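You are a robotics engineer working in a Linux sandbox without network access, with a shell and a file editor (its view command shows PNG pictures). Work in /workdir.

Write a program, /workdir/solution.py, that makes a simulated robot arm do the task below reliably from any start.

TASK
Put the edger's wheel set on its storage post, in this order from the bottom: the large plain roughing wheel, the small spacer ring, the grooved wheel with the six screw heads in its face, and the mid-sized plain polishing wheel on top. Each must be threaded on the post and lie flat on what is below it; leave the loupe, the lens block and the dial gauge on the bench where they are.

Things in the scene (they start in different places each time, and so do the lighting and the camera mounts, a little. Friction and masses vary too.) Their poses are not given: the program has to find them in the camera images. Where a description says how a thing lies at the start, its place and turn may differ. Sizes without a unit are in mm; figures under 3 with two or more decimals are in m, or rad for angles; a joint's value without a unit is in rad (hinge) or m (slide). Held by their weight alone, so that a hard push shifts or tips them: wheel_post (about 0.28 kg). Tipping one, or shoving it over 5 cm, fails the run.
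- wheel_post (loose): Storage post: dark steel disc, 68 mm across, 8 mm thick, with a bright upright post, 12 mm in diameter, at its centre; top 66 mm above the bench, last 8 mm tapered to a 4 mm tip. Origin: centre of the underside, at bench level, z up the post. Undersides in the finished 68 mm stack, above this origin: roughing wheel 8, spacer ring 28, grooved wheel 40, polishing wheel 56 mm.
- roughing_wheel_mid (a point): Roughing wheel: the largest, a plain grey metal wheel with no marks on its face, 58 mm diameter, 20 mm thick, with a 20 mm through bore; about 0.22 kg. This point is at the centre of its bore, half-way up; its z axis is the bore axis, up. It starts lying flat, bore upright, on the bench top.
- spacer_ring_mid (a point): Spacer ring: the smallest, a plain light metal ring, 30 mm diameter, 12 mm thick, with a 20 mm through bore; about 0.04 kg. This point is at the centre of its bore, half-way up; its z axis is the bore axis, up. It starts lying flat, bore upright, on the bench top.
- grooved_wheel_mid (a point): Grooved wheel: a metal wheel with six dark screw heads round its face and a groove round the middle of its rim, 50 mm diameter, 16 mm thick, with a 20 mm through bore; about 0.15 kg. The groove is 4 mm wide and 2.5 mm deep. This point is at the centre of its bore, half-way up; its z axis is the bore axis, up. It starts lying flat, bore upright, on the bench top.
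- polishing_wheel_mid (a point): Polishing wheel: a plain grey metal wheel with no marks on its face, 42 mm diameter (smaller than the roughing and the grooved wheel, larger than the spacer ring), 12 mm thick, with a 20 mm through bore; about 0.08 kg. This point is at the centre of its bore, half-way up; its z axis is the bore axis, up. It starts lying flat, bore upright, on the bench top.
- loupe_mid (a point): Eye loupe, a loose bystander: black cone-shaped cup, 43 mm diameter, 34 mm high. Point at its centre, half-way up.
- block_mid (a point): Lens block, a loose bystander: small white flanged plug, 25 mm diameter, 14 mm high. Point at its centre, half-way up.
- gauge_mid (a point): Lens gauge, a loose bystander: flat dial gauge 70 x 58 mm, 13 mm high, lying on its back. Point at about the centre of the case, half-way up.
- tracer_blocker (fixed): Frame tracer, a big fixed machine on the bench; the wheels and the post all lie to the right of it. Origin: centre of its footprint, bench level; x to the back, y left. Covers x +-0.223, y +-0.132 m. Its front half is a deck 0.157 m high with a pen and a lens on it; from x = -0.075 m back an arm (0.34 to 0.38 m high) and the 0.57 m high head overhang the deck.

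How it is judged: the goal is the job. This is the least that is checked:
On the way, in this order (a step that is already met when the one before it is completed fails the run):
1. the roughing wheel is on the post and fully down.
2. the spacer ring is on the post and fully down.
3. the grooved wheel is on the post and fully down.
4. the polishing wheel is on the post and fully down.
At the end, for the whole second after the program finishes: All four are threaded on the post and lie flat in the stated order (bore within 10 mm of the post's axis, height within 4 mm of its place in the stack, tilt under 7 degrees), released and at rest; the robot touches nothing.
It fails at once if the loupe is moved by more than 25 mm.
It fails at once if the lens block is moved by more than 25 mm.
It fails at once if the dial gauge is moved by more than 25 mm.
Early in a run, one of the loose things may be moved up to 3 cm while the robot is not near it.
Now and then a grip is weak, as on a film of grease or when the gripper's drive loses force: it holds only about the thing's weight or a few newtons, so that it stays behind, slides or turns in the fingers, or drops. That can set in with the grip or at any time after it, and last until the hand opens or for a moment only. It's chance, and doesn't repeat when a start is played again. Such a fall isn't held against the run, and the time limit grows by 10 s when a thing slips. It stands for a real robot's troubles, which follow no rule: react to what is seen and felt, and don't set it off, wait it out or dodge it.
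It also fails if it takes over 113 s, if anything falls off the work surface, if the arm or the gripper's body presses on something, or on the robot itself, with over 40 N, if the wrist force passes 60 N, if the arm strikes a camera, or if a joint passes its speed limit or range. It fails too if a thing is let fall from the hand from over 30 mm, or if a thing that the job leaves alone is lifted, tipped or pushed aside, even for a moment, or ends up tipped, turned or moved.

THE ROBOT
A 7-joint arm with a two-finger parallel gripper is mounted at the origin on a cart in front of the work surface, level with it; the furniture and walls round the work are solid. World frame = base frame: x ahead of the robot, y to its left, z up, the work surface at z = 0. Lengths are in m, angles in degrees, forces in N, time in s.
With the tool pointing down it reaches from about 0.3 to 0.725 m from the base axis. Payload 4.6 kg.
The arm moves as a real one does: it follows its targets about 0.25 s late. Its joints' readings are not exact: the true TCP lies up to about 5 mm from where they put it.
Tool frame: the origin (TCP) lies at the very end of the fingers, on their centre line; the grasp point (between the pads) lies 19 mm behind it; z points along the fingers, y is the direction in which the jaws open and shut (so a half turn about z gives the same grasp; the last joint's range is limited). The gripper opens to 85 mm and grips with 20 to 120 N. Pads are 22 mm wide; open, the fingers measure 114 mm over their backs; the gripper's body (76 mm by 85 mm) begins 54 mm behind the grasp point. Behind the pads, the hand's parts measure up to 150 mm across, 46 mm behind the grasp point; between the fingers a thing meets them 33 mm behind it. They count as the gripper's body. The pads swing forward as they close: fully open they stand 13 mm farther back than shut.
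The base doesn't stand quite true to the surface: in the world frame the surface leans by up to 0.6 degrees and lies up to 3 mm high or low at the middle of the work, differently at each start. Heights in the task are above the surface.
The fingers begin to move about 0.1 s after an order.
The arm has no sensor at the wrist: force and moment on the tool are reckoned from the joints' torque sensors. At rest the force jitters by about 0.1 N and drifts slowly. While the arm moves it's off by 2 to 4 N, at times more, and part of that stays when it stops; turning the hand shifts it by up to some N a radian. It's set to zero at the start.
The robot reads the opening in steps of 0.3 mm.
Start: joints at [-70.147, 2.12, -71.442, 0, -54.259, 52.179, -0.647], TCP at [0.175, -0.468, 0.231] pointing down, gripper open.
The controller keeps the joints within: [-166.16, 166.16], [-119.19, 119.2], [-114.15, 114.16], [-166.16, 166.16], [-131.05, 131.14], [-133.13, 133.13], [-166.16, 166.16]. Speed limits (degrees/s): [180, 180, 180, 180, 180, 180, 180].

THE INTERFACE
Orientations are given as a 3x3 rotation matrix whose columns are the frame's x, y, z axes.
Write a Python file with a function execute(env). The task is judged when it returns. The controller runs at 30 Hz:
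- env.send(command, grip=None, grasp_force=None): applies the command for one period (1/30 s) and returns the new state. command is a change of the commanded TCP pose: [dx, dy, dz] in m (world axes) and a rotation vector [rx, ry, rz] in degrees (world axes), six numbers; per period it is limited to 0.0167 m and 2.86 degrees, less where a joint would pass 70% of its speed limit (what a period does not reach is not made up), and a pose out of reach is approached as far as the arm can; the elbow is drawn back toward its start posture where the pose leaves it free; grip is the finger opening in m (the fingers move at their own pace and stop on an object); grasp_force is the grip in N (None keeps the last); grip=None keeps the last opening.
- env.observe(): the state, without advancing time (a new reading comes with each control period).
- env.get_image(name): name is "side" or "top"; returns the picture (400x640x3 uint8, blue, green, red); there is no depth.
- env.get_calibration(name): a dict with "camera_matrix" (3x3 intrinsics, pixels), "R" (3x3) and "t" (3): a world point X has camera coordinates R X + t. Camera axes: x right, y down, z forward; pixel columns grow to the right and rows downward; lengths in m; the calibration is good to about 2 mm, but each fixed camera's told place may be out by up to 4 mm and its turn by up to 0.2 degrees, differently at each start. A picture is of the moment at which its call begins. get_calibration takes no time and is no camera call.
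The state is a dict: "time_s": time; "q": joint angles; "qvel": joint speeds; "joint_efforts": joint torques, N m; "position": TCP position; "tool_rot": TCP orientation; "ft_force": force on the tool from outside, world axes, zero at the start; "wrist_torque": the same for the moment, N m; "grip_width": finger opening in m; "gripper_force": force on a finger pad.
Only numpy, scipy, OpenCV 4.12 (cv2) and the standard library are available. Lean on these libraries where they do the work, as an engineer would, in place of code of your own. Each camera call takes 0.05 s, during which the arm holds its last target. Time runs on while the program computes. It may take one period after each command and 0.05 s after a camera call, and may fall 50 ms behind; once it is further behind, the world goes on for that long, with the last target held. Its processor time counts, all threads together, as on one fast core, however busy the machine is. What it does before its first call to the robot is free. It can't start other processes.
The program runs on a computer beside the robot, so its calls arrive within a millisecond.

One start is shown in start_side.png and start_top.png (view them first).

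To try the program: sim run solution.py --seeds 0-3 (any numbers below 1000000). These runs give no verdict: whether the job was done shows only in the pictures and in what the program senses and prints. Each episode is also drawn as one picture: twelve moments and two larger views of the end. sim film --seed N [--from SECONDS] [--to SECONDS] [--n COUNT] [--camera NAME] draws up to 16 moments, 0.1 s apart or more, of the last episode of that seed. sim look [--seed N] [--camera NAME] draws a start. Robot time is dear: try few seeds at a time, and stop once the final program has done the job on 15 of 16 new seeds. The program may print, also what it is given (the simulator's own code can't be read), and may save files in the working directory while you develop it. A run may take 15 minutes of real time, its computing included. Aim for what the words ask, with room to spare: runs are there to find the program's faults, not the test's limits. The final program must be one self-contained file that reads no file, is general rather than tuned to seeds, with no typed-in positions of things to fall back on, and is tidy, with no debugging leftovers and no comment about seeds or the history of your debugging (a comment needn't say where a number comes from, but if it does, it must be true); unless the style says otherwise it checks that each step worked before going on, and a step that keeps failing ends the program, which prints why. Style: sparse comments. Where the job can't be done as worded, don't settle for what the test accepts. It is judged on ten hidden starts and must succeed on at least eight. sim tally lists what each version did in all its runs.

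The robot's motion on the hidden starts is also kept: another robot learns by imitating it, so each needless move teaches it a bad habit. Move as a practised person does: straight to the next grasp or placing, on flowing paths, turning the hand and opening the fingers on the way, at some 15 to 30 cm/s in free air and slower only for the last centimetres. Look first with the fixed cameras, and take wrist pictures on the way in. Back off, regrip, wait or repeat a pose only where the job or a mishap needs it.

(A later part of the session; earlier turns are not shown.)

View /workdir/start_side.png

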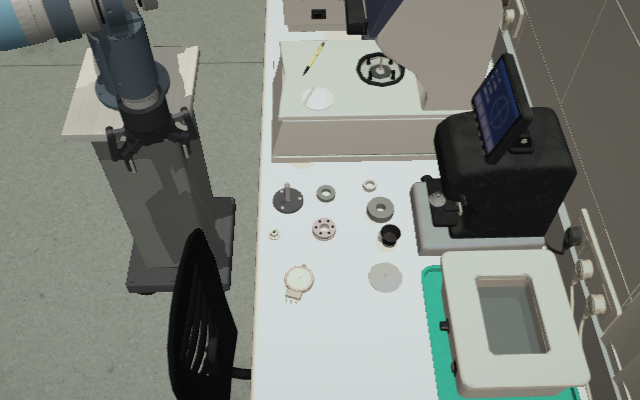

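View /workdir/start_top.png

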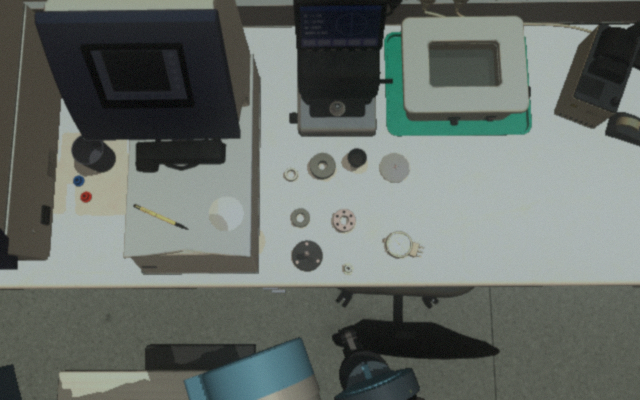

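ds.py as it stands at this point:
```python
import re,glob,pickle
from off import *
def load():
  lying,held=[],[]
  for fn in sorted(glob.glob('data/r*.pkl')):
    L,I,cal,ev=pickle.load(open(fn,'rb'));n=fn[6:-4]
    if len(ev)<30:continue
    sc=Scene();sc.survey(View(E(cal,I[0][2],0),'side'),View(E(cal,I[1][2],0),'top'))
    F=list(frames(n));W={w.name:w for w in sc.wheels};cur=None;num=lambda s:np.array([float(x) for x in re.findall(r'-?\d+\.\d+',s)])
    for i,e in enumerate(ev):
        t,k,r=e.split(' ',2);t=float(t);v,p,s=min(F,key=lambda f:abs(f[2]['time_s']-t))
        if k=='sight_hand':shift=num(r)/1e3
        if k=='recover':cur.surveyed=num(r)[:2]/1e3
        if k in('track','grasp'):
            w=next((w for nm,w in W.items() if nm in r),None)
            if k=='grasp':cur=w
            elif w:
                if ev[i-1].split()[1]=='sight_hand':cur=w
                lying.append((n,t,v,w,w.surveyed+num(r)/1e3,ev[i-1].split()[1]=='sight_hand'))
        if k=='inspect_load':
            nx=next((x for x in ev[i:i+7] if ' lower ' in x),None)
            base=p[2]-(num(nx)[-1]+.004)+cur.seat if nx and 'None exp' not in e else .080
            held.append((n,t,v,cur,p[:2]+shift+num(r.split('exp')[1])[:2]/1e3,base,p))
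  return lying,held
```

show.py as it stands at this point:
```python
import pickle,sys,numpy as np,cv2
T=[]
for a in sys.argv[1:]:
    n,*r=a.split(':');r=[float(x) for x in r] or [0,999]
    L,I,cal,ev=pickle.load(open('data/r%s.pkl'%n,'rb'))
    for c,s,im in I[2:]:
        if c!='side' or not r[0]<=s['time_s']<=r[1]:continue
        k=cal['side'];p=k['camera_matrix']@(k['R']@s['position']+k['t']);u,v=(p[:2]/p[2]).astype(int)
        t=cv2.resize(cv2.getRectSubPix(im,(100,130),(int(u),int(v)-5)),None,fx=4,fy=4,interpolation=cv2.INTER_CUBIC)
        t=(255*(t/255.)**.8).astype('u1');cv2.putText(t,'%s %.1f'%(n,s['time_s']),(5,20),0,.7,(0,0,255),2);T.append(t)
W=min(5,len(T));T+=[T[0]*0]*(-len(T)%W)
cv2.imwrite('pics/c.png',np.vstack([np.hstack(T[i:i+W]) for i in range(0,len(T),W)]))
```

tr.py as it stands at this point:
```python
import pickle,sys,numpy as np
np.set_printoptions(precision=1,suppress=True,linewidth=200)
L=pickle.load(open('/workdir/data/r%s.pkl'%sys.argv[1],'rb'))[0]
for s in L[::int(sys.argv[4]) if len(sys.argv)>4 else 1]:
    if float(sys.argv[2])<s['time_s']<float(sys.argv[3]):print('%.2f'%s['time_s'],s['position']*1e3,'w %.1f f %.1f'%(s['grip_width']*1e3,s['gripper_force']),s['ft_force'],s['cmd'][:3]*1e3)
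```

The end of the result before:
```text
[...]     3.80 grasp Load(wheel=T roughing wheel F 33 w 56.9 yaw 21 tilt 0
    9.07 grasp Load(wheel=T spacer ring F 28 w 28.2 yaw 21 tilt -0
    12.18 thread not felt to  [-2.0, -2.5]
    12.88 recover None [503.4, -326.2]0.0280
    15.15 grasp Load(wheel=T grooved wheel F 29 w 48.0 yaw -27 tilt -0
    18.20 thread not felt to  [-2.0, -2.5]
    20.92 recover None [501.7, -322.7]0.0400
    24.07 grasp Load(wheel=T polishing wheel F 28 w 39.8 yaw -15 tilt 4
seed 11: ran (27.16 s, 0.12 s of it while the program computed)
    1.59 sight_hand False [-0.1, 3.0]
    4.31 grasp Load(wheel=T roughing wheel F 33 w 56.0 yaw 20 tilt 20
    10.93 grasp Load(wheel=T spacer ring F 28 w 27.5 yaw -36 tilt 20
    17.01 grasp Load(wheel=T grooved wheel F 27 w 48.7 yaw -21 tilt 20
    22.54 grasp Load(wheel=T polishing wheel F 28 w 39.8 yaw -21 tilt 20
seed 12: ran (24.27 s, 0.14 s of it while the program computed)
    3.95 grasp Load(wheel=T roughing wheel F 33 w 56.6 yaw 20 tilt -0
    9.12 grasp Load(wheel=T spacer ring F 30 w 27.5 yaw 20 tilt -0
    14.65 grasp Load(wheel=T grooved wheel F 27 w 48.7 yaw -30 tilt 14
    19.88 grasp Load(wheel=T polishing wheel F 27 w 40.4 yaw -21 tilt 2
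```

```bash
cd /workdir; cat > walls.py <<'E'
from ds import *
T=[]
for fn in sorted(glob.glob('data/r*.pkl')):
    L,I,cal,ev=pickle.load(open(fn,'rb'));n=fn[6:-4]
    sc=Scene();v=View(E(cal,I[0][2],0),'side');sc.survey(v,View(E(cal,I[1][2],0),'top'))
    print(n,'%.3f %.3f %.3f'%(sc.back,sc.left,sc.head_front))
    if n in sys.argv[1:]:
        v.image=I[0][2];T.append(v.plan(SEARCH_CENTRE,0,350,.0008)[::-1])
        v=View(E(cal,I[1][2],0),'top');v.image=I[1][2];T.append(v.plan(SEARCH_CENTRE,0,350,.0008)[::-1])
if T:cv2.imwrite('pics/c2.png',np.vstack([np.hstack(T[i:i+2]) for i in range(0,len(T),2)]))
E
python3 walls.py 2052 2053; python3 show.py 2053:9:21; python3 tr.py 2053 11.3 12.2 3;python3 tr.py 2053 17.2 18.2 3
```

View /workdir/pics/c2.png

View /workdir/pics/c.png

```text
1261 0.664 -0.278 0.559
1445 0.662 -0.270 0.555
1446 0.666 -0.268 0.557
1659 0.662 -0.270 0.555
1661 0.666 -0.268 0.557
1765 0.664 -0.280 0.559
1766 0.662 -0.274 0.553
1768 0.662 -0.272 0.553
1771 0.668 -0.270 0.561
1821 0.662 -0.270 0.553
1832 0.664 -0.282 0.557
2049 0.658 -0.272 0.553
2052 0.664 -0.274 0.445
2053 0.662 -0.266 0.553
2055 0.660 -0.274 0.551
11.38 [ 504.  -329.4   34.8] w 28.8 f 4.1 [-1.3  0.1  0.6] [ 0.   0.  -0.4]
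11.48 [ 504.  -329.4   32.9] w 28.8 f 4.1 [-1.  -0.3  1.3] [ 0.   0.  -0.4]
11.58 [ 504.  -329.4   31.4] w 28.8 f 4.1 [-0.7 -0.3  1.1] [ 0.   0.  -0.4]
11.68 [ 504.  -329.4   30.1] w 28.8 f 4.1 [-0.9 -0.2  1.1] [ 0.   0.  -0.4]
11.78 [ 504.  -329.4   28.8] w 28.8 f 4.1 [-0.6 -0.   1. ] [ 0.   0.  -0.3]
11.88 [ 504.  -329.4   27.6] w 28.8 f 4.3 [-1.2 -0.   2. ] [ 0.  0. -0.]
11.98 [ 504.  -329.4   26.8] w 28.8 f 4.1 [-1.1  0.2  1.7] [ 0.  0. -0.]
12.08 [ 504.  -329.4   26.4] w 28.8 f 4.1 [-0.9  0.2  1.9] [ 0.  0. -0.]
12.18 [ 504.  -329.4   26.1] w 41.9 f 0.0 [-0.9  0.2  1.6] [ 0.  0. -0.]
17.23 [ 503.7 -329.2   48.8] w 48.3 f 16.1 [-0.7  0.7  0.5] [ 0.   0.  -0.4]
17.33 [ 503.7 -329.2   45.7] w 48.3 f 16.1 [-0.5  0.7  0.2] [ 0.   0.  -0.4]
17.43 [ 503.8 -329.2   43.6] w 48.3 f 16.1 [-0.4  0.4 -0. ] [ 0.   0.  -0.4]
17.53 [ 503.8 -329.2   42. ] w 48.3 f 16.1 [-0.7  0.6 -0.2] [ 0.   0.  -0.4]
17.63 [ 503.9 -329.3   40.8] w 48.3 f 16.2 [-1.   0.9  2.4] [ 0.   0.  -0.4]
17.73 [ 503.9 -329.2   39.5] w 48.3 f 16.1 [-0.8  0.7  2.6] [ 0.   0.  -0.4]
17.83 [ 503.9 -329.2   38.2] w 48.3 f 16.1 [-0.4  1.   2.2] [ 0.  0. -0.]
17.93 [ 503.9 -329.2   37. ] w 48.3 f 16.1 [-0.7  0.5  2.2] [ 0.  0. -0.]
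18.03 [ 503.9 -329.2   36.3] w 48.3 f 16.1 [-0.6  0.5  2.3] [ 0.  0. -0.]
18.13 [ 503.8 -329.2   36. ] w 52.0 f 0.0 [-0.7  0.5  1. ] [ 0.  0. -0.]
```

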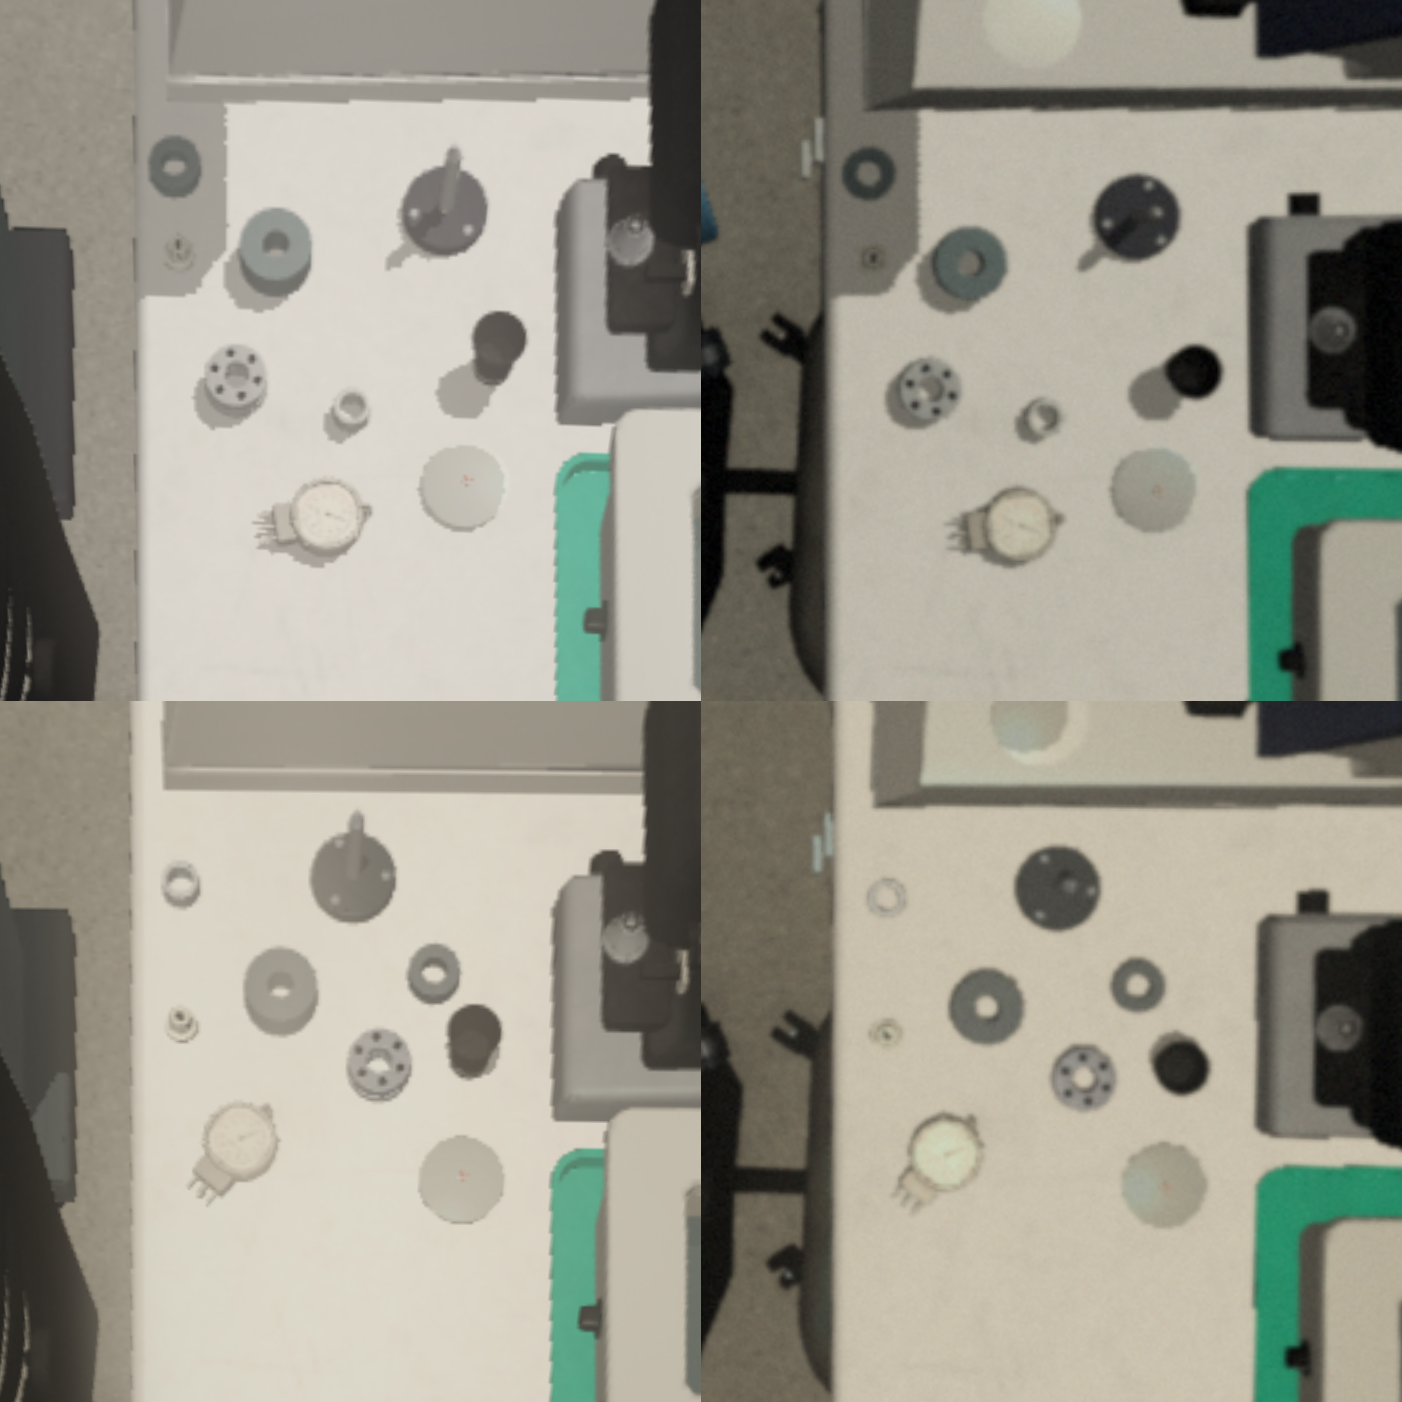

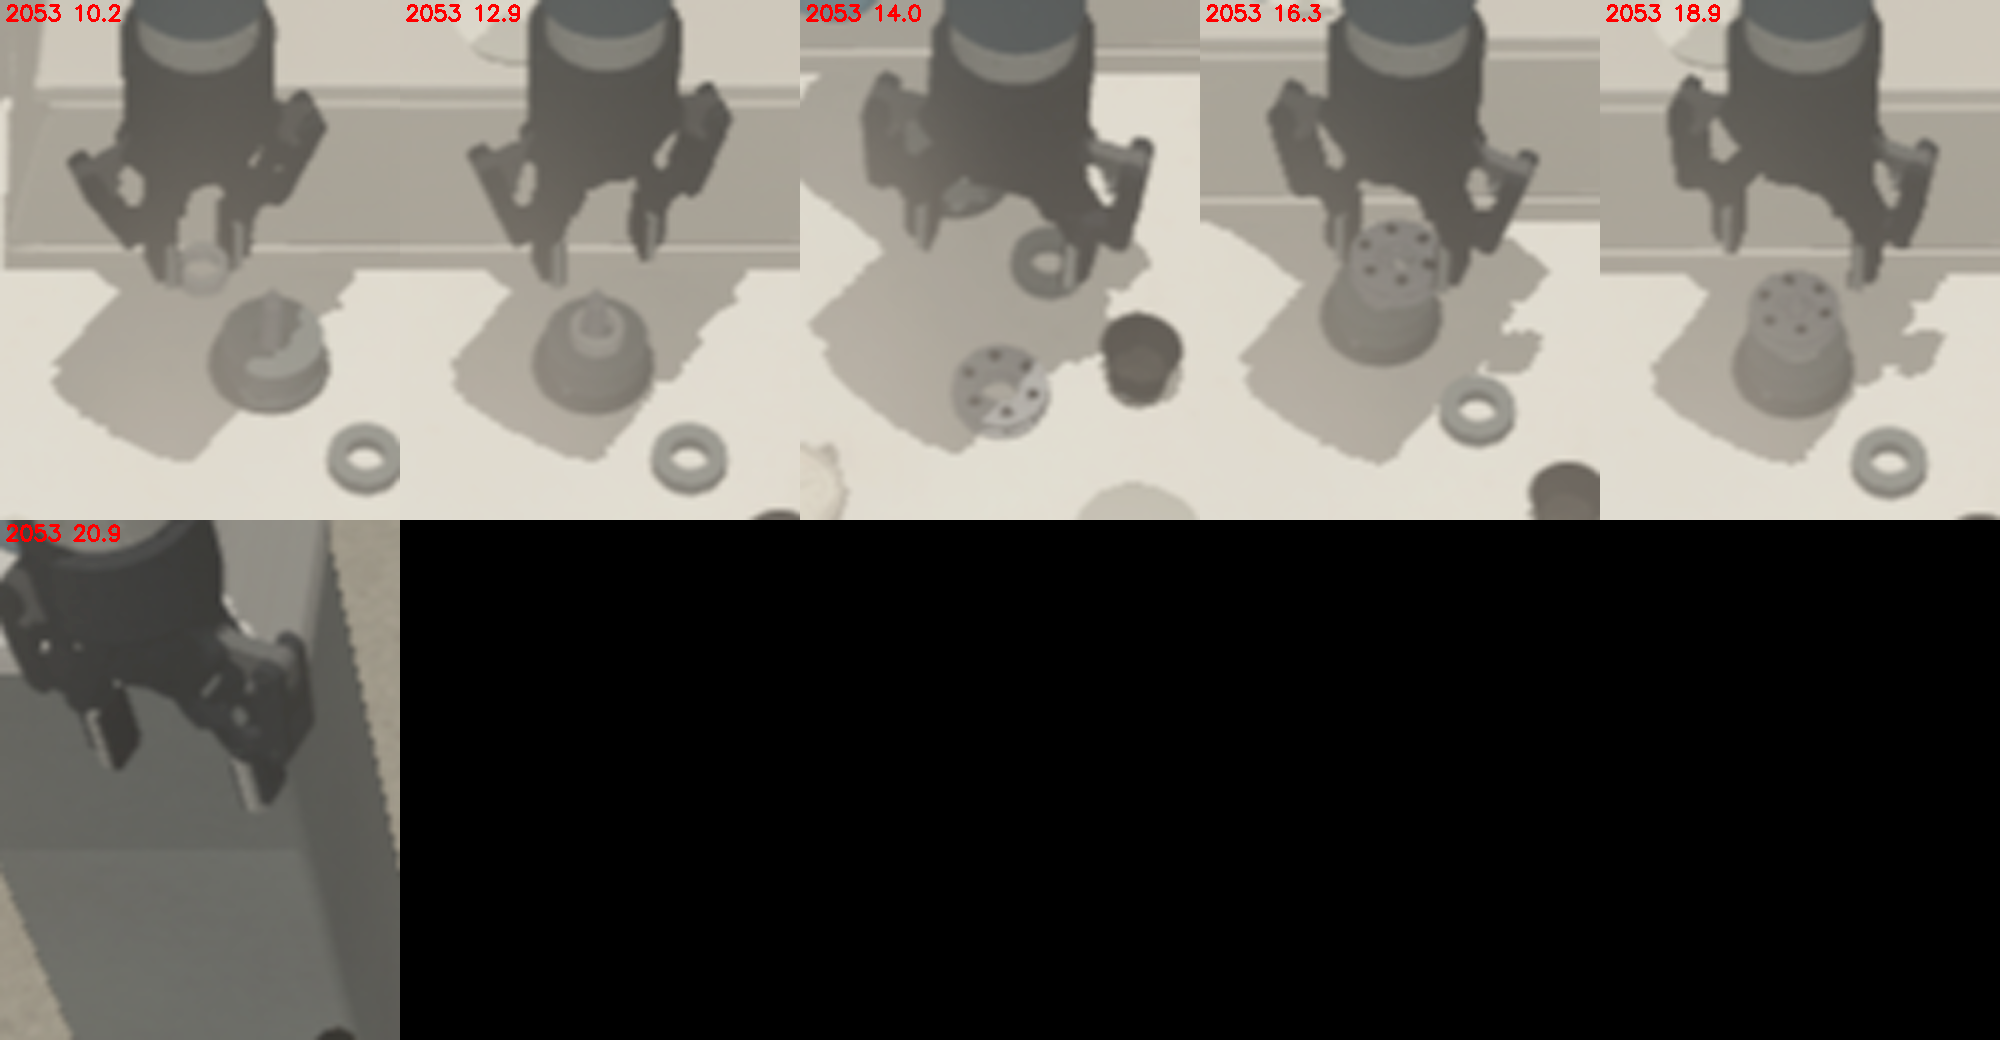

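```bash
cd /workdir; mkdir -p looks; time (for s in 2 $(seq 100 139); do for c in side top; do p=$(sim look --seed $s --camera $c | grep -o '/workdir.*png'); [ -n "$p" ] && mv $p looks/${s}_$c.png; done; done); ls looks | wc -l
python3 - <<'E'
import cv2,pickle,numpy as np
I=pickle.load(open('/workdir/data/r1661.pkl','rb'))[1]
for k,c in enumerate(('side','top')):
    a=cv2.imread('/workdir/looks/2_%s.png'%c);print(a.shape,np.abs(a.astype(int)-I[k][2]).mean())
for c in('side','top'):
    T=[cv2.resize(cv2.imread('/workdir/looks/%d_%s.png'%(s,c))[(90 if c=='side' else 80):330,200:480],(250,214),interpolation=cv2.INTER_AREA) for s in range(100,140)]
    cv2.imwrite('/workdir/pics/all_%s.png'%c,np.vstack([np.hstack(T[i:i+8]) for i in range(0,40,8)]))
E
```

View /workdir/pics/all_side.png

View /workdir/pics/all_top.png

```text
82
(400, 640, 3) 0.0
(400, 640, 3) 2.268013020833333

real	7m15.026s
user	0m4.603s
sys	0m2.443s
```

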